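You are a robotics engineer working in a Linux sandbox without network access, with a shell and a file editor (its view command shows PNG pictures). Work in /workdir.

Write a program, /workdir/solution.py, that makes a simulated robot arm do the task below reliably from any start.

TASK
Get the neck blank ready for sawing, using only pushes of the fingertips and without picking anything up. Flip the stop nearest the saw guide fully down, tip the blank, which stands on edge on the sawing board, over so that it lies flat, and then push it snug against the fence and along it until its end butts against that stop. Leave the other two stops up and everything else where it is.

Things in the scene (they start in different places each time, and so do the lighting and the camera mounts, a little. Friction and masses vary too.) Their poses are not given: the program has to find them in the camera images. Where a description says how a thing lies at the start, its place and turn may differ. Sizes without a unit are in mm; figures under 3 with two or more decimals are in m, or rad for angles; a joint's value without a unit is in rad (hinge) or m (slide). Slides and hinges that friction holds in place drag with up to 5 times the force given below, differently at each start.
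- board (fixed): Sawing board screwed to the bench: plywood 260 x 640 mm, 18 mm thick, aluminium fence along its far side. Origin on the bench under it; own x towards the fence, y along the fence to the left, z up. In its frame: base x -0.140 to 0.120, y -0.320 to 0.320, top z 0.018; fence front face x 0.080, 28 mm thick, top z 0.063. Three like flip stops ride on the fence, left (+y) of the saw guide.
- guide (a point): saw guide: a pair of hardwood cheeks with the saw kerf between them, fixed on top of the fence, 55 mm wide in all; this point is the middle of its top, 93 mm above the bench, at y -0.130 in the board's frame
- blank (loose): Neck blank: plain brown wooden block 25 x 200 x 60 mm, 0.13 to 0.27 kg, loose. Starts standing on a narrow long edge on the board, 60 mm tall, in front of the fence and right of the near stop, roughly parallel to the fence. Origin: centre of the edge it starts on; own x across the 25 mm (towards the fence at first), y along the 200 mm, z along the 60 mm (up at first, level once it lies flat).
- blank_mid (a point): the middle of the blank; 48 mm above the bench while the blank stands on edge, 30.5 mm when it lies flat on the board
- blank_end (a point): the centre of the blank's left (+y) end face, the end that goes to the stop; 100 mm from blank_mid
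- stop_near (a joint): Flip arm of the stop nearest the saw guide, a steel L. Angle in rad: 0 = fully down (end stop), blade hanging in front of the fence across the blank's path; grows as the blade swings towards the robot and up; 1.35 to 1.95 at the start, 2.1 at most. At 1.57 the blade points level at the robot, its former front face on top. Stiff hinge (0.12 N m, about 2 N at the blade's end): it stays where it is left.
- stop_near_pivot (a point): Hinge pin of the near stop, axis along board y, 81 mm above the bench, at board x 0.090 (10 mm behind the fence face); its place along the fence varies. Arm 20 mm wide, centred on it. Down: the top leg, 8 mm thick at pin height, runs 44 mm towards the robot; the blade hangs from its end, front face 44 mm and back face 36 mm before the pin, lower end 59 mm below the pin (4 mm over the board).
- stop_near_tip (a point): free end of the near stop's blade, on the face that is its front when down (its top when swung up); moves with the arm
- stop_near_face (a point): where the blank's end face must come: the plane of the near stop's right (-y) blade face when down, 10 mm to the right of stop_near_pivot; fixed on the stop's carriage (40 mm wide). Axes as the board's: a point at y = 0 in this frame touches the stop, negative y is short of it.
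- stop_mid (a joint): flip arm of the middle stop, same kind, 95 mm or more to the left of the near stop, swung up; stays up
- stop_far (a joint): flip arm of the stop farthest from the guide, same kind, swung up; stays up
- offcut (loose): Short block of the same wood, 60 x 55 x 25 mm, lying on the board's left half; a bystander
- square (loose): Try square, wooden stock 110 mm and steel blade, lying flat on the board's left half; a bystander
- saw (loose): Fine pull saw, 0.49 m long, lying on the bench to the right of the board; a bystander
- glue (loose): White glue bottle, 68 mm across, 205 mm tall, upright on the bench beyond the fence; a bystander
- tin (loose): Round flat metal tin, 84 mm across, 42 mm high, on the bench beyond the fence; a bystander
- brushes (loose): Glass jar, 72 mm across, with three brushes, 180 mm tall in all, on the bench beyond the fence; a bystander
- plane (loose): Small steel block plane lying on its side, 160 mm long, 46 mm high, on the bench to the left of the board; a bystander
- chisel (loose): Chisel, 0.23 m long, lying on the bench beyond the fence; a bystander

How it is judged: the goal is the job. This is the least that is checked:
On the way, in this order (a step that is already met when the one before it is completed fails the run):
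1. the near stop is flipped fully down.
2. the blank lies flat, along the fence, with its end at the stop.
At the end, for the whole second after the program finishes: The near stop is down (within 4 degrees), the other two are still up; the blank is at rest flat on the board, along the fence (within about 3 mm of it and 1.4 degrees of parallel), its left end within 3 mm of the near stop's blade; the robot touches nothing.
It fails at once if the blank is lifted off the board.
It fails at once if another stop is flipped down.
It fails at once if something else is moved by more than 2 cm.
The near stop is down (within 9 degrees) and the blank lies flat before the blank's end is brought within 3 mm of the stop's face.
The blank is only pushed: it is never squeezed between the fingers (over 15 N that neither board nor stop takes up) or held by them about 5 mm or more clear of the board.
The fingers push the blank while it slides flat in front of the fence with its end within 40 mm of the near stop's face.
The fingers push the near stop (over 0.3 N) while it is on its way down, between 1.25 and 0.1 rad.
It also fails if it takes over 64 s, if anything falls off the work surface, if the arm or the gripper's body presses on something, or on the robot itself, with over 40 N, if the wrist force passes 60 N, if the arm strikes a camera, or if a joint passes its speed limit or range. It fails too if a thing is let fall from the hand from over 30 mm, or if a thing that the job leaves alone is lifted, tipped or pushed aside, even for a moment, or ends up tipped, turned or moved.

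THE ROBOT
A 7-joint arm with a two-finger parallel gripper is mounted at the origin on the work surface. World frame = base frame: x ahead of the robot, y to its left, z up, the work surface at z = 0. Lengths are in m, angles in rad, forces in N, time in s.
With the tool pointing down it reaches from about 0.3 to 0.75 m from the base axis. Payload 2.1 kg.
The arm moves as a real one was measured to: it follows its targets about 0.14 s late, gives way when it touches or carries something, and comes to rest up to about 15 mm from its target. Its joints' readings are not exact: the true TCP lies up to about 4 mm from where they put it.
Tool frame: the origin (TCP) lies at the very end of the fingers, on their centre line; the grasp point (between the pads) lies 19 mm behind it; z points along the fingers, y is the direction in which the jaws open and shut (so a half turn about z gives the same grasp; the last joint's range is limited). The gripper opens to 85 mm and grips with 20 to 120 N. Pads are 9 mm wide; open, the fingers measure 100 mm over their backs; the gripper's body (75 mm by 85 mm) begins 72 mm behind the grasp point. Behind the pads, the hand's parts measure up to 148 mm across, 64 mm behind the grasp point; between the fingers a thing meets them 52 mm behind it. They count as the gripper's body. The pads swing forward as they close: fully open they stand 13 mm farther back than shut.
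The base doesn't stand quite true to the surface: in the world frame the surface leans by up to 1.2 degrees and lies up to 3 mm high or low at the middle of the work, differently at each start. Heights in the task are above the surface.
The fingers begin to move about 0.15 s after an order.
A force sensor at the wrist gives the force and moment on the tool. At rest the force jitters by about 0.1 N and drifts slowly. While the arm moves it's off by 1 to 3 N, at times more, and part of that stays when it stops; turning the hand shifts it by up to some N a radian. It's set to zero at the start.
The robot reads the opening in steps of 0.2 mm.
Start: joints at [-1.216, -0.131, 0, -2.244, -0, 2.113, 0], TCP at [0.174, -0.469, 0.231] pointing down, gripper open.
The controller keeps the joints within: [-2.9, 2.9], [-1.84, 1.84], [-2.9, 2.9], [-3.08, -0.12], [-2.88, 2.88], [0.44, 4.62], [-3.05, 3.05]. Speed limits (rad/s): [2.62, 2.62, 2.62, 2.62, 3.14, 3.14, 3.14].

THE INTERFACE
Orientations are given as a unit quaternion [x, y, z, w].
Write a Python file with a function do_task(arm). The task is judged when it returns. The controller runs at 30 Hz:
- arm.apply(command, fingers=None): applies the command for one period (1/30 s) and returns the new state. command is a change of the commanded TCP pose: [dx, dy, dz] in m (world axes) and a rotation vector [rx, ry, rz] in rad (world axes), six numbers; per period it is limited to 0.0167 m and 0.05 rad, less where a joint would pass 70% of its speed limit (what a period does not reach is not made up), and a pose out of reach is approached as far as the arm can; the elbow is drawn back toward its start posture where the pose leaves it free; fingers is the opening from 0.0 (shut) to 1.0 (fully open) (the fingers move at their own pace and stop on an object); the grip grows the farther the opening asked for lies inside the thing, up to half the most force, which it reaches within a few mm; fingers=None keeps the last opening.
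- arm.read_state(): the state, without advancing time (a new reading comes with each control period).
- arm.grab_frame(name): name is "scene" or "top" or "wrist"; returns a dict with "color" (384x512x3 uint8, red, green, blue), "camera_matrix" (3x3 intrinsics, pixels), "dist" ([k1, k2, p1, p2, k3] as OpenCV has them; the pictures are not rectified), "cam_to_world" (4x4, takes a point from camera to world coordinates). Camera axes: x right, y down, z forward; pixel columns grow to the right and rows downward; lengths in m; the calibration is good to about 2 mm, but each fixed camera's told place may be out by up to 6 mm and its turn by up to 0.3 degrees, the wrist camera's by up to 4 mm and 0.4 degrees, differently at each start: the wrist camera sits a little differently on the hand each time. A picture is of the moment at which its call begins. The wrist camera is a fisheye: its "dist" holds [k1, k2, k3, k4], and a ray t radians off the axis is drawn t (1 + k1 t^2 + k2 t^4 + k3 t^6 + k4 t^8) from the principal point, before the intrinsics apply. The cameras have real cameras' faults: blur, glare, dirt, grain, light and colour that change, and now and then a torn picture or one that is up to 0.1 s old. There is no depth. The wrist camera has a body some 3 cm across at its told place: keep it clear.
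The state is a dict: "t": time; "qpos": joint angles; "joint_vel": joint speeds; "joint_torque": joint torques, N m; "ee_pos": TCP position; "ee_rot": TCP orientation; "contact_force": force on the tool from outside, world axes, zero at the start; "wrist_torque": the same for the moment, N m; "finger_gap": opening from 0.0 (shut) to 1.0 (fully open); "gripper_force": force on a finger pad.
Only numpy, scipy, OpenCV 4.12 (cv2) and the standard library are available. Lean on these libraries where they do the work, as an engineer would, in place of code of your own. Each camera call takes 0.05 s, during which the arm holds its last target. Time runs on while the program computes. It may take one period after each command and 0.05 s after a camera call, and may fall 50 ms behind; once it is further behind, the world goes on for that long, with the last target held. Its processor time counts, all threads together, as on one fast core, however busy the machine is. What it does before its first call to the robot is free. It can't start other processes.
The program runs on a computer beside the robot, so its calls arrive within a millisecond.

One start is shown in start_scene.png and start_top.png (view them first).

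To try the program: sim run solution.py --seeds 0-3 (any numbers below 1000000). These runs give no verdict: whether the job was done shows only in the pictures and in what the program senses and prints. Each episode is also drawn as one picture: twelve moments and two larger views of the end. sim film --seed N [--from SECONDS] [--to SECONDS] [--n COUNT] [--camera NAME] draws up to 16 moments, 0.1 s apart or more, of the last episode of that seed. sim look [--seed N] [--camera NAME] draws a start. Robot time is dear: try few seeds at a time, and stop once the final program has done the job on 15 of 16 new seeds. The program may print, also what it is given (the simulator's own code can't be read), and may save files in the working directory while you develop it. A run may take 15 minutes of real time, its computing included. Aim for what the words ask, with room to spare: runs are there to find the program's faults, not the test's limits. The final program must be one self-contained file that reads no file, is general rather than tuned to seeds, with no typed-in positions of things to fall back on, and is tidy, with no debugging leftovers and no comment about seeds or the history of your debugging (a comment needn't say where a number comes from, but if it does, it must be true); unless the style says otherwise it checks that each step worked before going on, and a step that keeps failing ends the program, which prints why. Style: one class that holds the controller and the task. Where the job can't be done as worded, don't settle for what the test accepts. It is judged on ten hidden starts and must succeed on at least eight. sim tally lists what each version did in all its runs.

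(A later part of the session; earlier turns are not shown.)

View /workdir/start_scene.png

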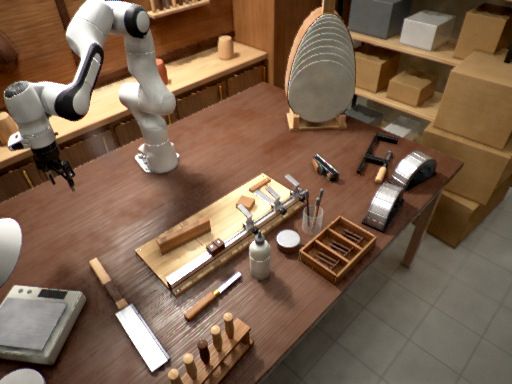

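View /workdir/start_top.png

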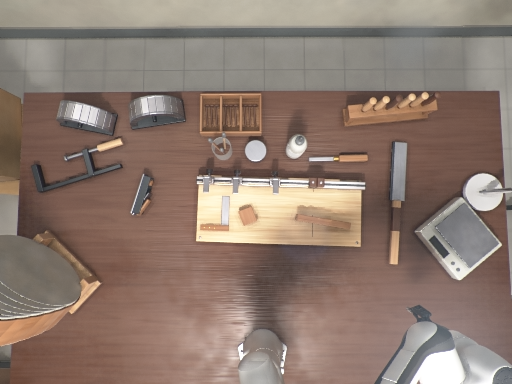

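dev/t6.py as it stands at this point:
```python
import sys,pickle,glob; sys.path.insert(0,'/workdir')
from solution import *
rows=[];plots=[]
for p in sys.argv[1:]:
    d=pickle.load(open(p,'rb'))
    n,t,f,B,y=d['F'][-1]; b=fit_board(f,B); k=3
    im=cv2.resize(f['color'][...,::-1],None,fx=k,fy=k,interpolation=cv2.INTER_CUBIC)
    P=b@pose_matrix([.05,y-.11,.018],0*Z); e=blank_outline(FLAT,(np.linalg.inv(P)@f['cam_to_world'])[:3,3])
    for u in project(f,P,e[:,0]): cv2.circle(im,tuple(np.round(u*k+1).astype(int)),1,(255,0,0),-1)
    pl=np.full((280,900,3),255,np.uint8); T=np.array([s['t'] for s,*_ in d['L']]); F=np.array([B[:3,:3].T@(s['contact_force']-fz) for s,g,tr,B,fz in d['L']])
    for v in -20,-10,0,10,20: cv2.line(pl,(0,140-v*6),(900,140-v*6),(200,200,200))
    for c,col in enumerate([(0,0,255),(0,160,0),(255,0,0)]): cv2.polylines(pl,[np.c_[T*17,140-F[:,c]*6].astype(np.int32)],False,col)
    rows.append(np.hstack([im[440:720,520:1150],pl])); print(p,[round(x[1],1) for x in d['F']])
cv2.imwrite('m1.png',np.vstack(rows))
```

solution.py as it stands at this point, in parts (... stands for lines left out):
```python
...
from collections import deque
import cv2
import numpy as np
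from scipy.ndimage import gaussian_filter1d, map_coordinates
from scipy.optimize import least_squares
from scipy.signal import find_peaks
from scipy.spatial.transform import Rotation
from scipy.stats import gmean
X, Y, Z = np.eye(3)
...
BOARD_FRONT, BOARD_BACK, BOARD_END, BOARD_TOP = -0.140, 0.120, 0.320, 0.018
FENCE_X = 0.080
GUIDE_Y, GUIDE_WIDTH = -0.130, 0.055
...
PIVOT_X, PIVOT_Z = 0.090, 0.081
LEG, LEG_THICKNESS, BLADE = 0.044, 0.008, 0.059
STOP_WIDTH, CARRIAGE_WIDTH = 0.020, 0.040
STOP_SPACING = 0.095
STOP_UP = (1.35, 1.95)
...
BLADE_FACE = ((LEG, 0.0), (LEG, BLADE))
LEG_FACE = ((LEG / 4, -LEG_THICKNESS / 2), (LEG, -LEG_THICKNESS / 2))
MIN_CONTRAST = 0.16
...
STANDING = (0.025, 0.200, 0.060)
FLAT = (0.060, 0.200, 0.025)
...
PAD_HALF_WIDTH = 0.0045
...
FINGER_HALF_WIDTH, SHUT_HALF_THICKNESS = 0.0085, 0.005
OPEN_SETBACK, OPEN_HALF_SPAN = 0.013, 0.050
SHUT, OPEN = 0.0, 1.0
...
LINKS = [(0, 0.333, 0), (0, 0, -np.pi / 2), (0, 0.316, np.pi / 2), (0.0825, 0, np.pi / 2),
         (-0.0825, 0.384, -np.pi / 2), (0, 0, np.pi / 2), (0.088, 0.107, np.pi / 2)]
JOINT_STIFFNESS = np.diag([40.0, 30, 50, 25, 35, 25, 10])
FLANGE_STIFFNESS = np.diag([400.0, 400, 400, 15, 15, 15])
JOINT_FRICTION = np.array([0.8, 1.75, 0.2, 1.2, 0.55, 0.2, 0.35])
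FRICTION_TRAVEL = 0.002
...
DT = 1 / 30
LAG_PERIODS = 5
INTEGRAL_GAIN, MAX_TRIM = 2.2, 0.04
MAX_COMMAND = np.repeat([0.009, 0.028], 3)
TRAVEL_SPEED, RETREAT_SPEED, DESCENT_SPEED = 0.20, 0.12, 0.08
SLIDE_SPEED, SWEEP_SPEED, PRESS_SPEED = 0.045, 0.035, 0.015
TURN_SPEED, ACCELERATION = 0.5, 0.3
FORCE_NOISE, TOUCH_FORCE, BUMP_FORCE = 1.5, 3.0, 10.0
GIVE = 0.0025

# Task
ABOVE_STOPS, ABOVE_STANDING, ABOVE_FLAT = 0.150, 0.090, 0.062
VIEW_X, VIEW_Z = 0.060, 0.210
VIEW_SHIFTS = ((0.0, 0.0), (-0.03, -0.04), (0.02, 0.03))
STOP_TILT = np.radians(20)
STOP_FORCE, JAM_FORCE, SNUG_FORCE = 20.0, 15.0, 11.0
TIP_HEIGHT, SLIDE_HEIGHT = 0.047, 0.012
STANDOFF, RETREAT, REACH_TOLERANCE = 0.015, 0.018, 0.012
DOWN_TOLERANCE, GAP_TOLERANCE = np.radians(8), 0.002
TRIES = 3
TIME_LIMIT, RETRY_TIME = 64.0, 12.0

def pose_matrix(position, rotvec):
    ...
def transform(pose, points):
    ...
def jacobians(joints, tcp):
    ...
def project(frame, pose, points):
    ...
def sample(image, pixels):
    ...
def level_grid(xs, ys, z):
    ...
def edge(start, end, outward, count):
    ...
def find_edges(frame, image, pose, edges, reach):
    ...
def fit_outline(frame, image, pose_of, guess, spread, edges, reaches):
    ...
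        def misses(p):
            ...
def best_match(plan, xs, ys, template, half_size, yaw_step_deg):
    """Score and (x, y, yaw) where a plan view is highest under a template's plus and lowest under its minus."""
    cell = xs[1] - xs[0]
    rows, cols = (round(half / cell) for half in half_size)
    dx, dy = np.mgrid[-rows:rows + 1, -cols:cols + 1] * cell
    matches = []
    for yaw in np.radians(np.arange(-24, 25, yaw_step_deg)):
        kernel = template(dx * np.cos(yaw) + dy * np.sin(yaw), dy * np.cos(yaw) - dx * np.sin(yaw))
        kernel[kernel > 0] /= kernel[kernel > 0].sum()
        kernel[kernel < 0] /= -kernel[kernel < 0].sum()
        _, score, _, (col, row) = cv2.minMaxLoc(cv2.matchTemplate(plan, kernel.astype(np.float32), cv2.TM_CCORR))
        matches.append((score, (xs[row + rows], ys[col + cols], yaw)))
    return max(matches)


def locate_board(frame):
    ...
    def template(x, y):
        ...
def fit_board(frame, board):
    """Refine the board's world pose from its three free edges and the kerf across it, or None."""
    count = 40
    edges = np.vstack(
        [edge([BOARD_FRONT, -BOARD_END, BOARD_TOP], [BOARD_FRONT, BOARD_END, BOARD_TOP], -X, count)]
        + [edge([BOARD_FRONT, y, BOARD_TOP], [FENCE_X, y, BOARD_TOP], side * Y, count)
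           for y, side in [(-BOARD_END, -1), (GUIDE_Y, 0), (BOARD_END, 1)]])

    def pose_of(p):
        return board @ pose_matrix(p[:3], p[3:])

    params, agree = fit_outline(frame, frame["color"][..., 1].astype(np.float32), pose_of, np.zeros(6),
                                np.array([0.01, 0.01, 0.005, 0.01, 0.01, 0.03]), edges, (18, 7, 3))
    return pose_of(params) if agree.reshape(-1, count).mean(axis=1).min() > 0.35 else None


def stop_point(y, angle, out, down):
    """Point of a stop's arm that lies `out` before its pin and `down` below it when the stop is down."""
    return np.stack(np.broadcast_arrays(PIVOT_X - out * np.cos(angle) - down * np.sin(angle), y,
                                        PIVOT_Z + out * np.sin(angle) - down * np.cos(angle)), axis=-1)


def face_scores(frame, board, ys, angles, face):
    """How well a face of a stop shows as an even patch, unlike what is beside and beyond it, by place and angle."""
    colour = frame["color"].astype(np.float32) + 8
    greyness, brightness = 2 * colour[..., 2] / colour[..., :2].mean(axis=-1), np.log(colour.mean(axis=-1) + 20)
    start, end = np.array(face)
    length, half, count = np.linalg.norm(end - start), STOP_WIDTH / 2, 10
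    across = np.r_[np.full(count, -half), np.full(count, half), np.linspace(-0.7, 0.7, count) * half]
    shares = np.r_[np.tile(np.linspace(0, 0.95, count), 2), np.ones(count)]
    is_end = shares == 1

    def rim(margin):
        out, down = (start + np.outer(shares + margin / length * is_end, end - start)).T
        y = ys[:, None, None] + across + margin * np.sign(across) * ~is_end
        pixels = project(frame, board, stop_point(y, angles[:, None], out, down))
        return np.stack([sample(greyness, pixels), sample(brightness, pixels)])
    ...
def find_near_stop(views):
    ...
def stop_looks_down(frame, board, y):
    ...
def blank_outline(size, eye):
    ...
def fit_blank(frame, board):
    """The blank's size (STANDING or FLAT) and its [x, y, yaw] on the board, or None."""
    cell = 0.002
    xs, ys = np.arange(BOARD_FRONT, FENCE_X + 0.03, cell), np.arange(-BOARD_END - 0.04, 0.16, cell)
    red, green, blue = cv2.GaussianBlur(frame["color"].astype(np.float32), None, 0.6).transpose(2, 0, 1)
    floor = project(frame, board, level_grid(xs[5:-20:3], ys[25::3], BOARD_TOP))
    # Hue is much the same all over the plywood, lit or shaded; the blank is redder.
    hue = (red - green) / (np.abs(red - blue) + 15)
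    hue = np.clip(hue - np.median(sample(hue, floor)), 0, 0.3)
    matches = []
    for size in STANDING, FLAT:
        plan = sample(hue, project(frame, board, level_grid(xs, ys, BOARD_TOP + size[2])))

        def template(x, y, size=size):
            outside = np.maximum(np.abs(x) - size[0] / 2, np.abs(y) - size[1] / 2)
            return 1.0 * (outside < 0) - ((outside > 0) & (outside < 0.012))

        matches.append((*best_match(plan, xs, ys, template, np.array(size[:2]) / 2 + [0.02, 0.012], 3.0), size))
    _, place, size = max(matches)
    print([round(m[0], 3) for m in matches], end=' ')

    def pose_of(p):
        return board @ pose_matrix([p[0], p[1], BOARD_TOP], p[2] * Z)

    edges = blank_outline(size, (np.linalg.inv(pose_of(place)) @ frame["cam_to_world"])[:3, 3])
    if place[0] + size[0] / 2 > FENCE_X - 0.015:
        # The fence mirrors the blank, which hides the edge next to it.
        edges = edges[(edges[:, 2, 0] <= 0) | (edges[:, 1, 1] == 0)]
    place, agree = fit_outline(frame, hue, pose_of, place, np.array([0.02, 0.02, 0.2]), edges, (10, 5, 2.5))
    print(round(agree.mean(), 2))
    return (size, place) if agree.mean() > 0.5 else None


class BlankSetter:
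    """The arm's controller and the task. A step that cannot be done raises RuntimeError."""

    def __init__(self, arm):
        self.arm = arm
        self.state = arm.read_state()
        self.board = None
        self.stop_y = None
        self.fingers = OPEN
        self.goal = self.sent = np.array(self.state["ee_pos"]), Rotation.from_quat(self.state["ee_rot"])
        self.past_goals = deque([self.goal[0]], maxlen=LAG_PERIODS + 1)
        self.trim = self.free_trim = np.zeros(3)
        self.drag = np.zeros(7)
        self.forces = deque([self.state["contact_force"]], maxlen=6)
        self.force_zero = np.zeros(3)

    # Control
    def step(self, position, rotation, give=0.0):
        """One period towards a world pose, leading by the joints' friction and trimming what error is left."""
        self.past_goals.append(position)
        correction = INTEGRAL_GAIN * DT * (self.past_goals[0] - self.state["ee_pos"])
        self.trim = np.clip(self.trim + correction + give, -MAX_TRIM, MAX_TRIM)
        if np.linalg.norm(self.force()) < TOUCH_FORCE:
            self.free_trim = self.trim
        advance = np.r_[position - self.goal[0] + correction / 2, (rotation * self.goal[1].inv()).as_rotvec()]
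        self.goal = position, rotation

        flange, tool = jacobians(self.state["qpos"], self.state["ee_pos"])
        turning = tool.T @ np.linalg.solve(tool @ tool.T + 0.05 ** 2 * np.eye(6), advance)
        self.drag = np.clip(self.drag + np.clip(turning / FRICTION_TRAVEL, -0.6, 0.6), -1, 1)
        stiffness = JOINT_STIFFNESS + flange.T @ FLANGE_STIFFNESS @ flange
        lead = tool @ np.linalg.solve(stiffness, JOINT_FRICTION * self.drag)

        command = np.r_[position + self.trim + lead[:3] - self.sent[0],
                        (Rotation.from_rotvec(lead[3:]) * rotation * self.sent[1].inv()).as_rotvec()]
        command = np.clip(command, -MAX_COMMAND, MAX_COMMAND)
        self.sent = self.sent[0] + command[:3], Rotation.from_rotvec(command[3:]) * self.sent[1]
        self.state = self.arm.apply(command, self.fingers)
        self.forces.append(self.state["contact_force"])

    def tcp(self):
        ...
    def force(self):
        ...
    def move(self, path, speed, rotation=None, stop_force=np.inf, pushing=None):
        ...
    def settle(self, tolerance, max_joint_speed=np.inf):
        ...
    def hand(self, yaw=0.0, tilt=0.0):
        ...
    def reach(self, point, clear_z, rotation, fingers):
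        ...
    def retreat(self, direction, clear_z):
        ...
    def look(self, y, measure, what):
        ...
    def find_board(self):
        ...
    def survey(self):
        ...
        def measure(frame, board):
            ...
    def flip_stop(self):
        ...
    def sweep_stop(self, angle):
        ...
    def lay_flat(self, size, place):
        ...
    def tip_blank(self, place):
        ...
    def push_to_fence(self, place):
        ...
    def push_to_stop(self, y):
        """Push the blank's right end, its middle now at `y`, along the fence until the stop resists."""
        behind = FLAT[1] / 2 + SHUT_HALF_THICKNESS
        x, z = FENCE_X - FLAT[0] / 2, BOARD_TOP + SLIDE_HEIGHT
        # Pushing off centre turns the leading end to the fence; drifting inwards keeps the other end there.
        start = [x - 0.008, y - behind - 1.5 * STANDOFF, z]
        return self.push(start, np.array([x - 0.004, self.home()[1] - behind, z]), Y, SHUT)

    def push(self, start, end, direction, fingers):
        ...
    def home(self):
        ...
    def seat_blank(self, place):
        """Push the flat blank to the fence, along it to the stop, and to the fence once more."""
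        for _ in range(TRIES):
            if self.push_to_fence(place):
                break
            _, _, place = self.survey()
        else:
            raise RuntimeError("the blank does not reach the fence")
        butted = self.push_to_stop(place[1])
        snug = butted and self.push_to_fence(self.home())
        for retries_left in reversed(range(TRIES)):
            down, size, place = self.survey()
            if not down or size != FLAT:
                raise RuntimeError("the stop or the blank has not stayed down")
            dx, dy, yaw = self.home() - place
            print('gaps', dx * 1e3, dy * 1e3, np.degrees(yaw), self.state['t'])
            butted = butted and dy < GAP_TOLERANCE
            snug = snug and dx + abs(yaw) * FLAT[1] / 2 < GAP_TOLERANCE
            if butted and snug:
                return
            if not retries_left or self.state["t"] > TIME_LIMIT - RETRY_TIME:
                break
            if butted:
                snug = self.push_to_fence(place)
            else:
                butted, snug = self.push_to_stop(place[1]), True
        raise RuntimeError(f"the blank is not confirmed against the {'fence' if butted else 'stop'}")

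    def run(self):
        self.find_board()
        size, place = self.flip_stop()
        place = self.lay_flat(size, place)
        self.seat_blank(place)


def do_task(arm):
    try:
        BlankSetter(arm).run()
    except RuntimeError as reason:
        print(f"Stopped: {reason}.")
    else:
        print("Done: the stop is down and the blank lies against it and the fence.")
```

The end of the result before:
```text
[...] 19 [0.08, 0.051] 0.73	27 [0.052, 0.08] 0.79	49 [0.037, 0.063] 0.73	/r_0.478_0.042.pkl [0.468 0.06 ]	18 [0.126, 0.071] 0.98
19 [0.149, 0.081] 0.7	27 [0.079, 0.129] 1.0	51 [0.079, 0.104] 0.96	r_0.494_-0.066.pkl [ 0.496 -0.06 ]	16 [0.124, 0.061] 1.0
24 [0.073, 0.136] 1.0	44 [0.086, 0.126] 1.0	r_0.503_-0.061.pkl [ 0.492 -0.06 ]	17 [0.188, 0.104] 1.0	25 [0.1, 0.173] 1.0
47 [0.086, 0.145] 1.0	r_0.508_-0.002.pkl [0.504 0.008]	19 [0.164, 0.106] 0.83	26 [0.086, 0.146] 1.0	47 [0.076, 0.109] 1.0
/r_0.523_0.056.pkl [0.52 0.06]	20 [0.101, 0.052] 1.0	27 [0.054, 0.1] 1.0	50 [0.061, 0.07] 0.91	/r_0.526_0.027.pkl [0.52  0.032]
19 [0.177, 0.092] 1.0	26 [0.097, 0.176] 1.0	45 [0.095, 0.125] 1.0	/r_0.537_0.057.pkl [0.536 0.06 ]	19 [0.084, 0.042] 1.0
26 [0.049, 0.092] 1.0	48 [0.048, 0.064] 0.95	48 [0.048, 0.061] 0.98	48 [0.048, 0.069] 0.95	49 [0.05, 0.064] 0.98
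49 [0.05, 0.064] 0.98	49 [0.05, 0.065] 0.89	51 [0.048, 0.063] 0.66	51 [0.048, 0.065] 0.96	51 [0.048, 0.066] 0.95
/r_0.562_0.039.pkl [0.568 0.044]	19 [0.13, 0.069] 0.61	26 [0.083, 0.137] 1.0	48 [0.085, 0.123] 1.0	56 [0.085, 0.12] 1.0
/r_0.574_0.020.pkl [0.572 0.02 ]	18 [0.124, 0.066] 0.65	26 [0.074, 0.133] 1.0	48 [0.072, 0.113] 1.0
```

```bash
cd /workdir; python3 - <<'E'
s=open('solution.py').read()
def rep(a,b):
    global s
    assert a in s,a
    s=s.replace(a,b)
rep('''        self.trim = np.clip(self.trim + correction + give''','''        correction[correction * give < 0] = 0
        self.trim = np.clip(self.trim + correction + give''')
rep('''trimming what error is left."""
''','''trimming what error is left.

        `give` shifts the trim, and on its axes the trim does not work against it.
        """
''')
rep("GIVE = 0.0025","GIVE = 0.004")
rep("= 1.5, 3.0, 10.0","= 1.8, 3.0, 10.0")
rep("20.0, 15.0, 11.0","20.0, 15.0, 12.0")
rep("[x - 0.008, y","[x - 0.007, y"); rep("[x - 0.004, self","[x - 0.005, self")
rep('''BOARD_TOP + size[2])))
''','''BOARD_TOP + size[2])))
        plan[xs > FENCE_X] = 0
''')
open('solution.py','w').write(s)
E
python3 - <<'E' | paste - - - - - 
import sys,pickle,glob; sys.path.insert(0,'/workdir')
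from solution import *
for p in sorted(glob.glob('/workdir/data/r_*')):
    d=pickle.load(open(p,'rb')); n,t,f,B,y=d['F'][-1]; fit_blank(f,fit_board(f,B))
E
cat solution.py dev/wrap.py > dev/run.py; sim run dev/run.py --seeds 9,10; python3 dev/t6.py $(ls -t data/r_* | head -2)
```

View /workdir/m1.png

```text
[0.04, 0.06] 0.96	[0.038, 0.077] 0.75	[0.079, 0.115] 0.96	[0.086, 0.149] 1.0	[0.086, 0.166] 1.0
[0.092, 0.159] 1.0	[0.061, 0.07] 0.91	[0.095, 0.171] 1.0	[0.048, 0.08] 0.91	[0.085, 0.139] 1.0
[0.072, 0.126] 1.0				
seed 9: ran (50.42 s, 0.48 s of it while the program computed)
  peaks (forces smoothed over 0.04 s; joint_speed as a share of its limit): {'wrist_N': 26.98, 'joint_speed': 0.29}
  printed:
    stop 0.041500000000000106 1.8400000000000005
    stop press [  1.876  -0.587 -10.817]
    [0.13, 0.069] 0.61
    leg -2.291831180523279 0.34085518
    standing [-0.047 -0.161  0.074]
    [0.083, 0.137] 1.0
    leg -1.1459155902616316 0.3530235
    flat [-0.005 -0.157  0.07 ]
    push True [ 2.112 -0.313  2.215]
    push True [-2.165 -2.102  3.113]
    push True [ 1.723 -0.465  0.554]
    [0.084, 0.143] 1.0
    leg -0.5729577951308078 0.4014517
    gaps -1.3300729109190155 0.24973751061302396 -0.15661512015752008 48.9667
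    Done: the stop is down and the blank lies against it and the fence.
    /workdir/data/r_0.562_0.039.pkl
seed 10: ran (49.86 s, 0.49 s of it while the program computed)
  peaks (forces smoothed over 0.04 s; joint_speed as a share of its limit): {'wrist_N': 22.59, 'joint_speed': 0.31}
  printed:
    stop 0.005500000000000074 1.8100000000000005
    stop press [-1.516 -0.943 -3.745]
    [0.164, 0.106] 0.83
    leg 1.7188733853924871 0.34847802
    standing [-0.051 -0.159  0.116]
    [0.086, 0.146] 1.0
    leg -1.7188733853924554 0.3374872
    flat [-0.009 -0.154  0.121]
    push True [-1.711 -0.941  2.655]
    push True [-2.276  3.226  1.353]
    push True [-2.436 -0.427  0.221]
    [0.085, 0.152] 1.0
    leg 3.4377467707849583 0.37621054
    gaps -0.8594591643126953 -0.6752059967456842 -0.11087994842056384 48.425
    Done: the stop is down and the blank lies against it and the fence.
    /workdir/data/r_0.508_-0.002.pkl
seed 9 drawn, picture: /workdir/pics/film_20_9.png
seed 10 drawn, picture: /workdir/pics/film_20_10.png
2 run
data/r_0.508_-0.002.pkl [0.1, 4.7, 7.3, 18.7, 26.4, 48.5]
data/r_0.562_0.039.pkl [0.1, 5.2, 7.5, 18.8, 26.4, 49.0]
```

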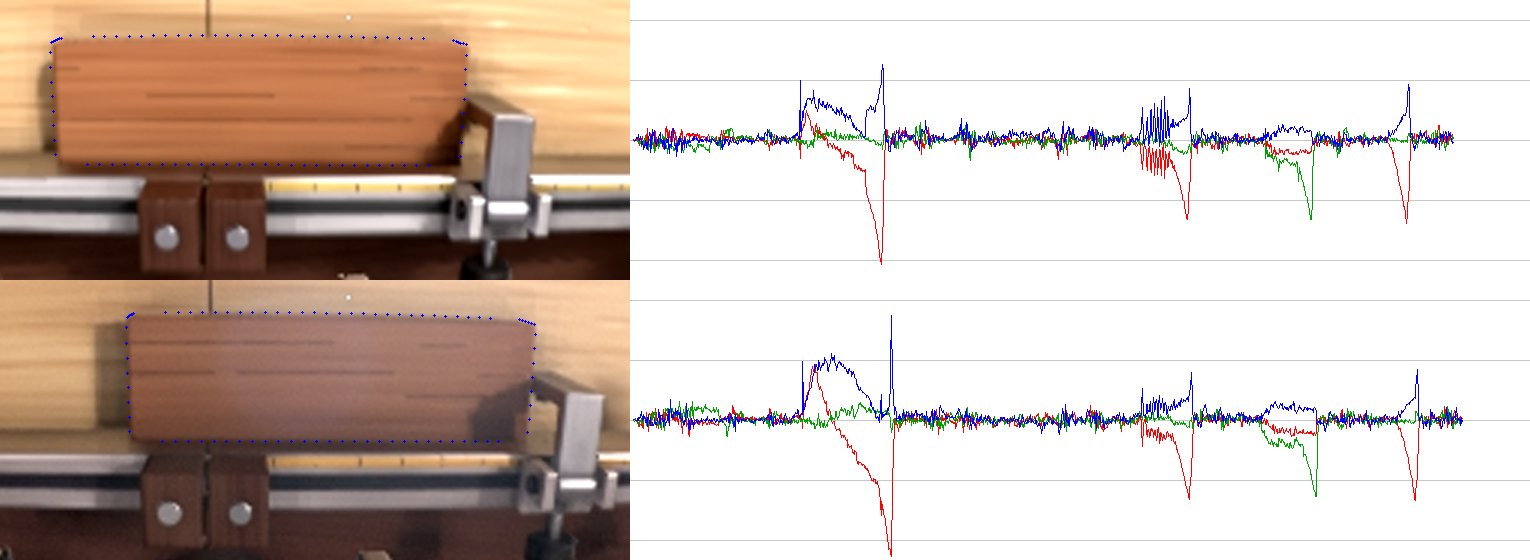

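```bash
cd /workdir; python3 - <<'E'
import re
s=open('solution.py').read()
s=re.sub(r"(?m)^ +print\((?:'|\[round|round).*\n","",s)
a=s.index("    matches = []\n    for size in STANDING"); b=s.index('class BlankSetter')
s=s[:a]+'''
    def pose_of(p):
        return board @ pose_matrix([p[0], p[1], BOARD_TOP], p[2] * Z)

    def fit(size):
        def template(x, y):
            outside = np.maximum(np.abs(x) - size[0] / 2, np.abs(y) - size[1] / 2)
            return 1.0 * (outside < 0) - ((outside > 0) & (outside < 0.012))

        plan = sample(hue, project(frame, board, level_grid(xs, ys, BOARD_TOP + size[2])))
        plan[xs > FENCE_X] = 0
        score, place = best_match(plan, xs, ys, template, (size[0] / 2 + 0.02, size[1] / 2 + 0.012), 3.0)
        edges = blank_outline(size, (np.linalg.inv(pose_of(place)) @ frame["cam_to_world"])[:3, 3])
        if place[0] + size[0] / 2 > FENCE_X - 0.015:
            # The fence mirrors the blank, which hides the edge next to it.
            edges = edges[(edges[:, 2, 0] <= 0) | (edges[:, 1, 1] == 0)]
        place, agree = fit_outline(frame, hue, pose_of, place, np.array([0.02, 0.02, 0.2]), edges, (10, 5, 2.5))
        return score * agree.mean(), agree.mean(), size, place

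    _, share, size, place = max(fit(STANDING), fit(FLAT))
    return (size, place) if share > 0.5 else None


'''+s[b:]
def rep(a,b):
    global s
    assert a in s,a
    s=s.replace(a,b)
rep('''            if butted and snug:
                return
''','''            if butted and snug:
                return dx, dy, yaw
''')
rep('''and to the fence once more."""''','''and to the fence once more.

        Returns how far it is then seen from home: short of the fence, short of the stop, and turned.
        """''')
rep("        self.seat_blank(place)\n","        return self.seat_blank(place)\n")
rep("        BlankSetter(arm).run()","        fence_gap, stop_gap, turn = BlankSetter(arm).run()")
rep('''        print("Done: the stop is down and the blank lies against it and the fence.")''','''        print(f"Done: the stop is down and the blank is seated. The camera puts it {fence_gap * 1000:.1f} mm from "
              f"the fence, {stop_gap * 1000:.1f} mm from the stop and {np.degrees(turn):.1f} degrees off parallel.")''')
open('solution.py','w').write(s)
E
python3 - <<'E'
import sys,pickle,glob; sys.path.insert(0,'/workdir')
from solution import *
for p in sorted(glob.glob('/workdir/data/r_*')):
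    d=pickle.load(open(p,'rb')); print(''.join((lambda r: 'SF'[r[0]==FLAT] if r else '-')(fit_blank(f,fit_board(f,B))) for n,t,f,B,y in d['F'][1:]),end=' ')
E
awk 'length>120' solution.py; cat solution.py
```

```text
SSSFF SSSFF SSSSFF SSSFF SSSFF SSSFF SSSSSFF SSSFF SSSFFFFFFFFFF SSSFF SSSFF """Flip the near stop down, tip the neck blank flat and push it home against fence and stop.

The top camera finds the board roughly. The wrist camera then fits the known shapes of board, stop
and blank to their outlines. Every push against something fixed ends on the wrist force, and each
step is checked in a new picture. Unless said otherwise, positions are in the board's frame, in m.
"""
from collections import deque

import cv2
import numpy as np
from scipy.ndimage import gaussian_filter1d, map_coordinates
from scipy.optimize import least_squares
from scipy.signal import find_peaks
from scipy.spatial.transform import Rotation
from scipy.stats import gmean

X, Y, Z = np.eye(3)

# Sawing board
BOARD_FRONT, BOARD_BACK, BOARD_END, BOARD_TOP = -0.140, 0.120, 0.320, 0.018
FENCE_X = 0.080
GUIDE_Y, GUIDE_WIDTH = -0.130, 0.055

# Flip stops
PIVOT_X, PIVOT_Z = 0.090, 0.081
LEG, LEG_THICKNESS, BLADE = 0.044, 0.008, 0.059
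STOP_WIDTH, CARRIAGE_WIDTH = 0.020, 0.040
STOP_SPACING = 0.095
STOP_UP = (1.35, 1.95)
# The faces that look up when a stop is raised and when it is down, from end to end, as (out, down) of the pin
BLADE_FACE = ((LEG, 0.0), (LEG, BLADE))
LEG_FACE = ((LEG / 4, -LEG_THICKNESS / 2), (LEG, -LEG_THICKNESS / 2))
MIN_CONTRAST = 0.16

# Blank: its size across the fence, along the fence and upwards
STANDING = (0.025, 0.200, 0.060)
FLAT = (0.060, 0.200, 0.025)

# Hand
PAD_HALF_WIDTH = 0.0045
# How far the fingers stand out from the TCP where they meet the blank's upper edge: across and along the jaws
FINGER_HALF_WIDTH, SHUT_HALF_THICKNESS = 0.0085, 0.005
OPEN_SETBACK, OPEN_HALF_SPAN = 0.013, 0.050
SHUT, OPEN = 0.0, 1.0

# Arm: modified Denavit-Hartenberg rows (a, d, alpha), and a spring and friction model fitted to its motion
LINKS = [(0, 0.333, 0), (0, 0, -np.pi / 2), (0, 0.316, np.pi / 2), (0.0825, 0, np.pi / 2),
         (-0.0825, 0.384, -np.pi / 2), (0, 0, np.pi / 2), (0.088, 0.107, np.pi / 2)]
JOINT_STIFFNESS = np.diag([40.0, 30, 50, 25, 35, 25, 10])
FLANGE_STIFFNESS = np.diag([400.0, 400, 400, 15, 15, 15])
JOINT_FRICTION = np.array([0.8, 1.75, 0.2, 1.2, 0.55, 0.2, 0.35])
FRICTION_TRAVEL = 0.002

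# Controller
DT = 1 / 30
LAG_PERIODS = 5
INTEGRAL_GAIN, MAX_TRIM = 2.2, 0.04
MAX_COMMAND = np.repeat([0.009, 0.028], 3)
TRAVEL_SPEED, RETREAT_SPEED, DESCENT_SPEED = 0.20, 0.12, 0.08
SLIDE_SPEED, SWEEP_SPEED, PRESS_SPEED = 0.045, 0.035, 0.015
TURN_SPEED, ACCELERATION = 0.5, 0.3
FORCE_NOISE, TOUCH_FORCE, BUMP_FORCE = 1.8, 3.0, 10.0
GIVE = 0.004

# Task
ABOVE_STOPS, ABOVE_STANDING, ABOVE_FLAT = 0.150, 0.090, 0.062
VIEW_X, VIEW_Z = 0.060, 0.210
VIEW_SHIFTS = ((0.0, 0.0), (-0.03, -0.04), (0.02, 0.03))
STOP_TILT = np.radians(20)
STOP_FORCE, JAM_FORCE, SNUG_FORCE = 20.0, 15.0, 12.0
TIP_HEIGHT, SLIDE_HEIGHT = 0.047, 0.012
STANDOFF, RETREAT, REACH_TOLERANCE = 0.015, 0.018, 0.012
DOWN_TOLERANCE, GAP_TOLERANCE = np.radians(8), 0.002
TRIES = 3
TIME_LIMIT, RETRY_TIME = 64.0, 12.0


def pose_matrix(position, rotvec):
    pose = np.eye(4)
    pose[:3, :3] = Rotation.from_rotvec(rotvec).as_matrix()
    pose[:3, 3] = position
    return pose


def transform(pose, points):
    return points @ pose[:3, :3].T + pose[:3, 3]


def jacobians(joints, tcp):
    """The arm's Jacobians at its flange and at the TCP."""
    pose, poses = np.eye(4), []
    for (a, d, alpha), angle in zip(LINKS, joints):
        pose = pose @ pose_matrix(a * X, alpha * X) @ pose_matrix(d * Z, angle * Z)
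        poses.append(pose)
    axes, origins = np.array(poses)[:, :3, 2], np.array(poses)[:, :3, 3]
    return [np.vstack([np.cross(axes, point - origins).T, axes.T]) for point in (origins[-1], tcp)]


def project(frame, pose, points):
    """Pixels of points (..., 3) given in a frame whose world pose is `pose`."""
    local = transform(np.linalg.inv(frame["cam_to_world"]) @ pose, points).reshape(-1, 1, 3)
    lens = cv2.fisheye if len(frame["dist"]) == 4 else cv2
    pixels, _ = lens.projectPoints(local, np.zeros(3), np.zeros(3),
                                   np.asarray(frame["camera_matrix"], float), np.asarray(frame["dist"], float))
    return pixels.reshape(points.shape[:-1] + (2,))


def sample(image, pixels):
    return map_coordinates(image, [pixels[..., 1], pixels[..., 0]], order=1, mode="nearest")


def level_grid(xs, ys, z):
    return np.stack(np.broadcast_arrays(xs[:, None], ys[None, :], z), axis=-1)


def edge(start, end, outward, count):
    """Rows of [point, direction along the edge, direction out of the shape], short of the corners."""
    start, end = np.asarray(start, float), np.asarray(end, float)
    points = start + np.linspace(0.08, 0.92, count)[:, None] * (end - start)
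    along = (end - start) / np.linalg.norm(end - start)
    return np.stack(np.broadcast_arrays(points, along, np.asarray(outward, float)), axis=1)


def find_edges(frame, image, pose, edges, reach):
    """Search within `reach` pixels of each edge point; returns pixels, normals and which were found.

    An edge is the steepest outward fall of `image`; one without an outward direction is a dark line.
    """
    points, along, outward = edges.transpose(1, 0, 2)
    pixels, ahead, outside = project(frame, pose, np.stack([points, points + 1e-3 * along, points + 1e-3 * outward]))
    normals = (ahead - pixels)[:, ::-1] * [1, -1]
    normals /= np.copysign(np.linalg.norm(normals, axis=1), np.sum(normals * (outside - pixels), axis=1))[:, None]
    steps = np.arange(-reach - 2, reach + 2.01, 0.2)
    profiles = sample(image, pixels[:, None] + steps[:, None] * normals[:, None])
    slope, bend = (gaussian_filter1d(profiles, 3.5, axis=1, order=order, mode="nearest") for order in (1, 2))
    response = np.where(outward.any(axis=1)[:, None], -slope, 7 * bend)
    offsets, strength = steps[response.argmax(axis=1)], response.max(axis=1)
    inside = np.all((pixels > 2) & (pixels < np.array(image.shape[::-1]) - 3), axis=1)
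    found = inside & (np.abs(offsets) <= reach) & (strength > 0.15 * np.percentile(strength, 75))
    return pixels + offsets[:, None] * normals, normals, found


def fit_outline(frame, image, pose_of, guess, spread, edges, reaches):
    """Fit the pose parameters to the edges in the image. Also tells which edge points agree with the fit."""
    params = guess = np.asarray(guess, float)
    for reach in reaches:
        pixels, normals, found = find_edges(frame, image, pose_of(params), edges, reach)

        def misses(p):
            return np.sum((project(frame, pose_of(p), edges[:, 0]) - pixels) * normals, axis=1)

        params = least_squares(lambda p: np.r_[misses(p)[found], 0.5 * (p - guess) / spread], params,
                               loss="cauchy", f_scale=max(0.5, reach / 5), x_scale=spread, max_nfev=12).x
    return params, found & (np.abs(misses(params)) < 1.5)


def best_match(plan, xs, ys, template, half_size, yaw_step_deg):
    """Score and (x, y, yaw) where a plan view is highest under a template's plus and lowest under its minus."""
    cell = xs[1] - xs[0]
    rows, cols = (round(half / cell) for half in half_size)
    dx, dy = np.mgrid[-rows:rows + 1, -cols:cols + 1] * cell
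    matches = []
    for yaw in np.radians(np.arange(-24, 25, yaw_step_deg)):
        kernel = template(dx * np.cos(yaw) + dy * np.sin(yaw), dy * np.cos(yaw) - dx * np.sin(yaw))
        kernel[kernel > 0] /= kernel[kernel > 0].sum()
        kernel[kernel < 0] /= -kernel[kernel < 0].sum()
        _, score, _, (col, row) = cv2.minMaxLoc(cv2.matchTemplate(plan, kernel.astype(np.float32), cv2.TM_CCORR))
        matches.append((score, (xs[row + rows], ys[col + cols], yaw)))
    return max(matches)


def locate_board(frame):
    """Rough world pose of the board, the bright rectangle of its size in the top camera's picture, or None."""
    xs, ys = np.arange(0.10, 1.0, 0.004), np.arange(-0.70, 0.70, 0.004)
    plan = sample(frame["color"][..., 1].astype(np.float32), project(frame, np.eye(4), level_grid(xs, ys, BOARD_TOP)))

    def template(x, y):
        outside = np.maximum.reduce([BOARD_FRONT - x, x - BOARD_BACK, np.abs(y) - BOARD_END])
        return -outside * np.exp(-(outside / 0.01) ** 2) * (x < FENCE_X - 0.01)

    score, (x, y, yaw) = best_match(plan, xs, ys, template, (0.26, 0.38), 1.5)
    return pose_matrix([x, y, 0], yaw * Z) if score > 20 else None


def fit_board(frame, board):
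    """Refine the board's world pose from its three free edges and the kerf across it, or None."""
    count = 40
    edges = np.vstack(
        [edge([BOARD_FRONT, -BOARD_END, BOARD_TOP], [BOARD_FRONT, BOARD_END, BOARD_TOP], -X, count)]
        + [edge([BOARD_FRONT, y, BOARD_TOP], [FENCE_X, y, BOARD_TOP], side * Y, count)
           for y, side in [(-BOARD_END, -1), (GUIDE_Y, 0), (BOARD_END, 1)]])

    def pose_of(p):
        return board @ pose_matrix(p[:3], p[3:])

    params, agree = fit_outline(frame, frame["color"][..., 1].astype(np.float32), pose_of, np.zeros(6),
                                np.array([0.01, 0.01, 0.005, 0.01, 0.01, 0.03]), edges, (18, 7, 3))
    return pose_of(params) if agree.reshape(-1, count).mean(axis=1).min() > 0.35 else None


def stop_point(y, angle, out, down):
    """Point of a stop's arm that lies `out` before its pin and `down` below it when the stop is down."""
    return np.stack(np.broadcast_arrays(PIVOT_X - out * np.cos(angle) - down * np.sin(angle), y,
                                        PIVOT_Z + out * np.sin(angle) - down * np.cos(angle)), axis=-1)


def face_scores(frame, board, ys, angles, face):
    """How well a face of a stop shows as an even patch, unlike what is beside and beyond it, by place and angle."""
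    colour = frame["color"].astype(np.float32) + 8
    greyness, brightness = 2 * colour[..., 2] / colour[..., :2].mean(axis=-1), np.log(colour.mean(axis=-1) + 20)
    start, end = np.array(face)
    length, half, count = np.linalg.norm(end - start), STOP_WIDTH / 2, 10
    across = np.r_[np.full(count, -half), np.full(count, half), np.linspace(-0.7, 0.7, count) * half]
    shares = np.r_[np.tile(np.linspace(0, 0.95, count), 2), np.ones(count)]
    is_end = shares == 1

    def rim(margin):
        out, down = (start + np.outer(shares + margin / length * is_end, end - start)).T
        y = ys[:, None, None] + across + margin * np.sign(across) * ~is_end
        pixels = project(frame, board, stop_point(y, angles[:, None], out, down))
        return np.stack([sample(greyness, pixels), sample(brightness, pixels)])

    inside, outside = rim(-0.0018), rim(0.0018)
    typical = np.median(inside, axis=-1, keepdims=True)
    contrast = np.linalg.norm(outside - typical, axis=0) - np.linalg.norm(inside - typical, axis=0)
    per_edge = (0.6 * np.tanh(contrast / 0.6)).reshape(len(ys), len(angles), 3, count).mean(axis=-1)
    return gmean(np.maximum(per_edge, 1e-3), axis=-1)


def find_near_stop(views):
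    """Place along the fence and angle of the raised stop nearest the guide, or None."""
    cell = 0.001
    ys = np.arange(GUIDE_Y + (GUIDE_WIDTH + CARRIAGE_WIDTH) / 2, BOARD_END - 2 * STOP_SPACING, cell)
    angles = np.arange(STOP_UP[0] - 0.05, STOP_UP[1] + 0.05, 0.03)
    scores = np.mean([face_scores(frame, board, ys, angles, BLADE_FACE) for frame, board in views], axis=0)
    profile = scores.max(axis=1)
    peaks, _ = find_peaks(profile, height=max(MIN_CONTRAST, 0.4 * profile.max()), distance=0.9 * STOP_SPACING / cell)
    return (ys[peaks[0]], angles[scores[peaks[0]].argmax()]) if len(peaks) else None


def stop_looks_down(frame, board, y):
    """Whether the stop at `y`, seen from one side, shows its top leg level rather than raised."""
    angles = np.arange(-0.3, 0.8, 0.01)
    scores = face_scores(frame, board, np.array([y]), angles, LEG_FACE)[0]
    return scores.max() > MIN_CONTRAST and abs(angles[scores.argmax()]) < DOWN_TOLERANCE


def blank_outline(size, eye):
    """Silhouette edges of a box standing on its origin, seen from `eye` in its own frame."""
    half, centre = np.array(size) / 2, size[2] / 2 * Z
    edges = []
    for axis, (i, j) in enumerate([(1, 2), (0, 2), (0, 1)]):
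        for si, sj in (-1, -1), (-1, 1), (1, -1), (1, 1):
            outward = si * np.eye(3)[i] + sj * np.eye(3)[j]
            middle, reach = centre + outward * half, np.eye(3)[axis] * half
            facing = (eye - middle) * outward > 0
            if facing[i] != facing[j]:
                edges.append(edge(middle - reach, middle + reach, outward, max(6, int(size[axis] / 0.007))))
    return np.vstack(edges)


def fit_blank(frame, board):
    """The blank's size (STANDING or FLAT) and its [x, y, yaw] on the board, or None."""
    cell = 0.002
    xs, ys = np.arange(BOARD_FRONT, FENCE_X + 0.03, cell), np.arange(-BOARD_END - 0.04, 0.16, cell)
    red, green, blue = cv2.GaussianBlur(frame["color"].astype(np.float32), None, 0.6).transpose(2, 0, 1)
    floor = project(frame, board, level_grid(xs[5:-20:3], ys[25::3], BOARD_TOP))
    # Hue is much the same all over the plywood, lit or shaded; the blank is redder.
    hue = (red - green) / (np.abs(red - blue) + 15)
    hue = np.clip(hue - np.median(sample(hue, floor)), 0, 0.3)

    def pose_of(p):
        return board @ pose_matrix([p[0], p[1], BOARD_TOP], p[2] * Z)

    def fit(size):
        def template(x, y):
            outside = np.maximum(np.abs(x) - size[0] / 2, np.abs(y) - size[1] / 2)
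            return 1.0 * (outside < 0) - ((outside > 0) & (outside < 0.012))

        plan = sample(hue, project(frame, board, level_grid(xs, ys, BOARD_TOP + size[2])))
        plan[xs > FENCE_X] = 0
        score, place = best_match(plan, xs, ys, template, (size[0] / 2 + 0.02, size[1] / 2 + 0.012), 3.0)
        edges = blank_outline(size, (np.linalg.inv(pose_of(place)) @ frame["cam_to_world"])[:3, 3])
        if place[0] + size[0] / 2 > FENCE_X - 0.015:
            # The fence mirrors the blank, which hides the edge next to it.
            edges = edges[(edges[:, 2, 0] <= 0) | (edges[:, 1, 1] == 0)]
        place, agree = fit_outline(frame, hue, pose_of, place, np.array([0.02, 0.02, 0.2]), edges, (10, 5, 2.5))
        return score * agree.mean(), agree.mean(), size, place

    _, share, size, place = max(fit(STANDING), fit(FLAT))
    return (size, place) if share > 0.5 else None


class BlankSetter:
    """The arm's controller and the task. A step that cannot be done raises RuntimeError."""

    def __init__(self, arm):
        self.arm = arm
        self.state = arm.read_state()
        self.board = None
        self.stop_y = None
        self.fingers = OPEN
        self.goal = self.sent = np.array(self.state["ee_pos"]), Rotation.from_quat(self.state["ee_rot"])
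        self.past_goals = deque([self.goal[0]], maxlen=LAG_PERIODS + 1)
        self.trim = self.free_trim = np.zeros(3)
        self.drag = np.zeros(7)
        self.forces = deque([self.state["contact_force"]], maxlen=6)
        self.force_zero = np.zeros(3)

    # Control

    def step(self, position, rotation, give=0.0):
        """One period towards a world pose, leading by the joints' friction and trimming what error is left.

        `give` shifts the trim, and on its axes the trim does not work against it.
        """
        self.past_goals.append(position)
        correction = INTEGRAL_GAIN * DT * (self.past_goals[0] - self.state["ee_pos"])
        correction[correction * give < 0] = 0
        self.trim = np.clip(self.trim + correction + give, -MAX_TRIM, MAX_TRIM)
        if np.linalg.norm(self.force()) < TOUCH_FORCE:
            self.free_trim = self.trim
        advance = np.r_[position - self.goal[0] + correction / 2, (rotation * self.goal[1].inv()).as_rotvec()]
        self.goal = position, rotation

        flange, tool = jacobians(self.state["qpos"], self.state["ee_pos"])
        turning = tool.T @ np.linalg.solve(tool @ tool.T + 0.05 ** 2 * np.eye(6), advance)
        self.drag = np.clip(self.drag + np.clip(turning / FRICTION_TRAVEL, -0.6, 0.6), -1, 1)
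        stiffness = JOINT_STIFFNESS + flange.T @ FLANGE_STIFFNESS @ flange
        lead = tool @ np.linalg.solve(stiffness, JOINT_FRICTION * self.drag)

        command = np.r_[position + self.trim + lead[:3] - self.sent[0],
                        (Rotation.from_rotvec(lead[3:]) * rotation * self.sent[1].inv()).as_rotvec()]
        command = np.clip(command, -MAX_COMMAND, MAX_COMMAND)
        self.sent = self.sent[0] + command[:3], Rotation.from_rotvec(command[3:]) * self.sent[1]
        self.state = self.arm.apply(command, self.fingers)
        self.forces.append(self.state["contact_force"])

    def tcp(self):
        return transform(np.linalg.inv(self.board), self.state["ee_pos"])

    def force(self):
        return np.mean(list(self.forces)[-4:], axis=0) - self.force_zero

    def move(self, path, speed, rotation=None, stop_force=np.inf, pushing=None):
        """Move the TCP through the points of `path`; tells whether it was halted by `stop_force`.

        With a `pushing` direction only the force against it halts the move, and the hand gives way to
        forces across it, so that it does not wedge the blank against the board or the fence.
        """
        halting = np.eye(3) if pushing is None else np.outer(*[self.board[:3, :3] @ pushing] * 2)
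        points = np.vstack([self.goal[0], transform(self.board, np.atleast_2d(path))])
        lengths = np.r_[0, np.cumsum(np.linalg.norm(np.diff(points, axis=0), axis=1))]
        start = self.goal[1]
        turn = np.zeros(3) if rotation is None else (rotation * start.inv()).as_rotvec()
        cruise = max(lengths[-1] / speed, np.linalg.norm(turn) / TURN_SPEED, DT)
        pace = np.convolve(np.ones(round(cruise / DT)), np.hanning(4 + round(speed / ACCELERATION / DT)))
        for share in np.cumsum(pace) / pace.sum():
            position = np.array([np.interp(share * lengths[-1], lengths, axis) for axis in points.T])
            across = self.force() - halting @ self.force()
            give = GIVE * DT * (across - np.clip(across, -FORCE_NOISE, FORCE_NOISE))
            self.step(position, Rotation.from_rotvec(share * turn) * start, give)
            if np.linalg.norm(halting @ self.force()) > stop_force:
                self.goal = np.array(self.state["ee_pos"]), self.goal[1]
                self.past_goals.extend([self.goal[0]] * self.past_goals.maxlen)
                self.trim = self.free_trim
                return True
        return False

    def settle(self, tolerance, max_joint_speed=np.inf):
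        """Wait, free of contact, for the arm and the fingers to arrive; then zero the force."""
        for period in range(round(1.2 / DT)):
            self.step(*self.goal)
            if (period >= 3 and np.linalg.norm(self.goal[0] - self.state["ee_pos"]) < tolerance
                    and np.abs(self.state["joint_vel"]).max() < max_joint_speed
                    and abs(self.state["finger_gap"] - self.fingers) < 0.03):
                break
        self.force_zero = np.mean(self.forces, axis=0)

    def hand(self, yaw=0.0, tilt=0.0):
        """Fingers down, jaws along the fence, camera towards the robot; `tilt` points them at the fence."""
        return Rotation.from_matrix(self.board[:3, :3]) * Rotation.from_euler("ZYX", [yaw, -tilt, np.pi])

    def reach(self, point, clear_z, rotation, fingers):
        """Go over `point` at `clear_z` and lower the fingertips to it; tells whether the way was free."""
        self.fingers = fingers
        self.move([point[0], point[1], clear_z], TRAVEL_SPEED, rotation)
        self.settle(0.005)
        if self.move(point, DESCENT_SPEED, stop_force=BUMP_FORCE):
            self.move([point[0], point[1], clear_z], DESCENT_SPEED)
            return False
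        self.settle(0.003)
        return True

    def retreat(self, direction, clear_z):
        """Back away from what was pushed along `direction`, then rise."""
        x, y, z = self.tcp() - RETREAT * direction
        self.move([[x, y, z], [x, y, clear_z]], RETREAT_SPEED)

    # Looking

    def look(self, y, measure, what):
        """Measure something in a wrist picture taken over `y`, trying other viewpoints if that fails."""
        for dx, dy in VIEW_SHIFTS:
            self.move([VIEW_X + dx, y + dy, VIEW_Z], TRAVEL_SPEED, self.hand())
            self.settle(0.008, 0.05)
            for _ in range(TRIES):
                frame = self.arm.grab_frame("wrist")
                board = fit_board(frame, self.board)
                result = None if board is None else measure(frame, board)
                if result is not None:
                    self.board = board
                    return result
        raise RuntimeError(f"could not make out {what}")

    def find_board(self):
        for _ in range(TRIES):
            self.board = locate_board(self.arm.grab_frame("top"))
            if self.board is not None:
                return
        raise RuntimeError("could not find the board")

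    def survey(self):
        """Whether the near stop is down, and the blank's size (STANDING or FLAT) and [x, y, yaw]."""
        def measure(frame, board):
            blank = fit_blank(frame, board)
            return blank and (stop_looks_down(frame, board, self.stop_y), *blank)

        return self.look(GUIDE_Y, measure, "the blank")

    # Task

    def flip_stop(self):
        """Flip the near stop down; returns the blank's size and place as seen afterwards."""
        side_view = self.look(GUIDE_Y, lambda *view: view, "the board")
        self.stop_y, angle = self.look(0.0, lambda *view: find_near_stop([side_view, view]), "the near stop")
        for _ in range(TRIES):
            firm = self.sweep_stop(angle)
            down, size, place = self.survey()
            if firm and down:
                return size, place
        raise RuntimeError("the near stop does not go down")

    def sweep_stop(self, angle):
        """Follow the blade's arc down and press it home; tells whether it came up against its end stop."""
        angles = np.linspace(angle, 0, 30)
        # Creeping towards the blade's end makes the fingers' friction help it down instead of jamming it.
        down = np.interp(angles, [0, STOP_UP[1]], [0.042, 0.029])
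        # The hand leans to keep its knuckles off the blade; leaning early would bring the arm near a singularity.
        tilts = np.interp(angles, [0, STOP_UP[0]], [STOP_TILT, 0])
        out = LEG + PAD_HALF_WIDTH * np.abs(np.cos(angles + tilts))
        arc = stop_point(self.stop_y, angles, out, down)
        start = stop_point(self.stop_y, angle, out[0] + STANDOFF, down[0] - 0.003)
        if not self.reach(start, max(ABOVE_STOPS, start[2] + 0.01), self.hand(tilt=tilts[0]), SHUT):
            return False
        firm = (self.move(arc[:-2], SWEEP_SPEED, self.hand(tilt=STOP_TILT), STOP_FORCE)
                or self.move([*arc[-2:], arc[-1] + [0.028, 0, -0.008]], PRESS_SPEED, stop_force=STOP_FORCE))
        there = abs(self.tcp()[0] - arc[-1, 0]) < REACH_TOLERANCE and self.tcp()[2] < arc[-1, 2] + REACH_TOLERANCE
        self.retreat(X, ABOVE_STOPS)
        return firm and there

    def lay_flat(self, size, place):
        """Tip the blank towards the fence; returns where it then lies."""
        for _ in range(TRIES):
            if size == STANDING:
                self.tip_blank(place)
                _, size, place = self.survey()
            if size == FLAT:
                return place
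        raise RuntimeError("the blank does not tip over")

    def tip_blank(self, place):
        """Push high on the blank with both fingers, along the arc that it takes about its far lower edge."""
        x, y, yaw = place
        thickness, length, height = STANDING
        if x + thickness / 2 + height + abs(yaw) * length / 2 > FENCE_X:
            raise RuntimeError("the blank stands too near the fence to fall flat")
        leans = np.radians(np.linspace(0, 38, 12))[:, None]
        contact = Rotation.from_rotvec(leans * Y).apply([-thickness, 0, TIP_HEIGHT]) + thickness / 2 * X
        arc = contact - [PAD_HALF_WIDTH, 0, OPEN_SETBACK]
        start = arc[0] - (STANDOFF + FINGER_HALF_WIDTH - PAD_HALF_WIDTH) * X
        path = transform(pose_matrix([x, y, BOARD_TOP], yaw * Z), np.vstack([start, arc]))
        if self.reach(path[0], ABOVE_STANDING, self.hand(yaw), OPEN):
            self.move(path[1:], SWEEP_SPEED, stop_force=SNUG_FORCE)
            self.retreat(X, ABOVE_STANDING)

    def push_to_fence(self, place):
        """Push the flat blank's long side with both fingers until the fence resists."""
        x, y, yaw = place
        behind = FLAT[0] / 2 + FINGER_HALF_WIDTH
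        z = BOARD_TOP + SLIDE_HEIGHT - OPEN_SETBACK
        start = [x - behind - STANDOFF - OPEN_HALF_SPAN * abs(yaw), y, z]
        return self.push(start, np.array([FENCE_X - FLAT[0] / 2 - behind, y, z]), X, OPEN)

    def push_to_stop(self, y):
        """Push the blank's right end, its middle now at `y`, along the fence until the stop resists."""
        behind = FLAT[1] / 2 + SHUT_HALF_THICKNESS
        x, z = FENCE_X - FLAT[0] / 2, BOARD_TOP + SLIDE_HEIGHT
        # Pushing off centre turns the leading end to the fence; drifting inwards keeps the other end there.
        start = [x - 0.007, y - behind - 1.5 * STANDOFF, z]
        return self.push(start, np.array([x - 0.005, self.home()[1] - behind, z]), Y, SHUT)

    def push(self, start, end, direction, fingers):
        """Push to just short of the expected `end`, then slowly on; tells whether the blank halted there."""
        if not self.reach(start, ABOVE_FLAT, self.hand(), fingers):
            return False
        firm = (self.move(end - 0.006 * direction, SLIDE_SPEED, stop_force=JAM_FORCE, pushing=direction)
                or self.move(end + 0.03 * direction, PRESS_SPEED, stop_force=SNUG_FORCE, pushing=direction))
        there = abs((self.tcp() - end) @ direction) < REACH_TOLERANCE
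        self.retreat(direction, ABOVE_FLAT)
        return firm and there

    def home(self):
        """The blank's [x, y, yaw] when it lies against the fence and the stop."""
        return np.array([FENCE_X - FLAT[0] / 2, self.stop_y - STOP_WIDTH / 2 - FLAT[1] / 2, 0.0])

    def seat_blank(self, place):
        """Push the flat blank to the fence, along it to the stop, and to the fence once more.

        Returns how far it is then seen from home: short of the fence, short of the stop, and turned.
        """
        for _ in range(TRIES):
            if self.push_to_fence(place):
                break
            _, _, place = self.survey()
        else:
            raise RuntimeError("the blank does not reach the fence")
        butted = self.push_to_stop(place[1])
        snug = butted and self.push_to_fence(self.home())
        for retries_left in reversed(range(TRIES)):
            down, size, place = self.survey()
            if not down or size != FLAT:
                raise RuntimeError("the stop or the blank has not stayed down")
            dx, dy, yaw = self.home() - place
            butted = butted and dy < GAP_TOLERANCE
            snug = snug and dx + abs(yaw) * FLAT[1] / 2 < GAP_TOLERANCE
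            if butted and snug:
                return dx, dy, yaw
            if not retries_left or self.state["t"] > TIME_LIMIT - RETRY_TIME:
                break
            if butted:
                snug = self.push_to_fence(place)
            else:
                butted, snug = self.push_to_stop(place[1]), True
        raise RuntimeError(f"the blank is not confirmed against the {'fence' if butted else 'stop'}")

    def run(self):
        self.find_board()
        size, place = self.flip_stop()
        place = self.lay_flat(size, place)
        return self.seat_blank(place)


def do_task(arm):
    try:
        fence_gap, stop_gap, turn = BlankSetter(arm).run()
    except RuntimeError as reason:
        print(f"Stopped: {reason}.")
    else:
        print(f"Done: the stop is down and the blank is seated. The camera puts it {fence_gap * 1000:.1f} mm from "
              f"the fence, {stop_gap * 1000:.1f} mm from the stop and {np.degrees(turn):.1f} degrees off parallel.")
```

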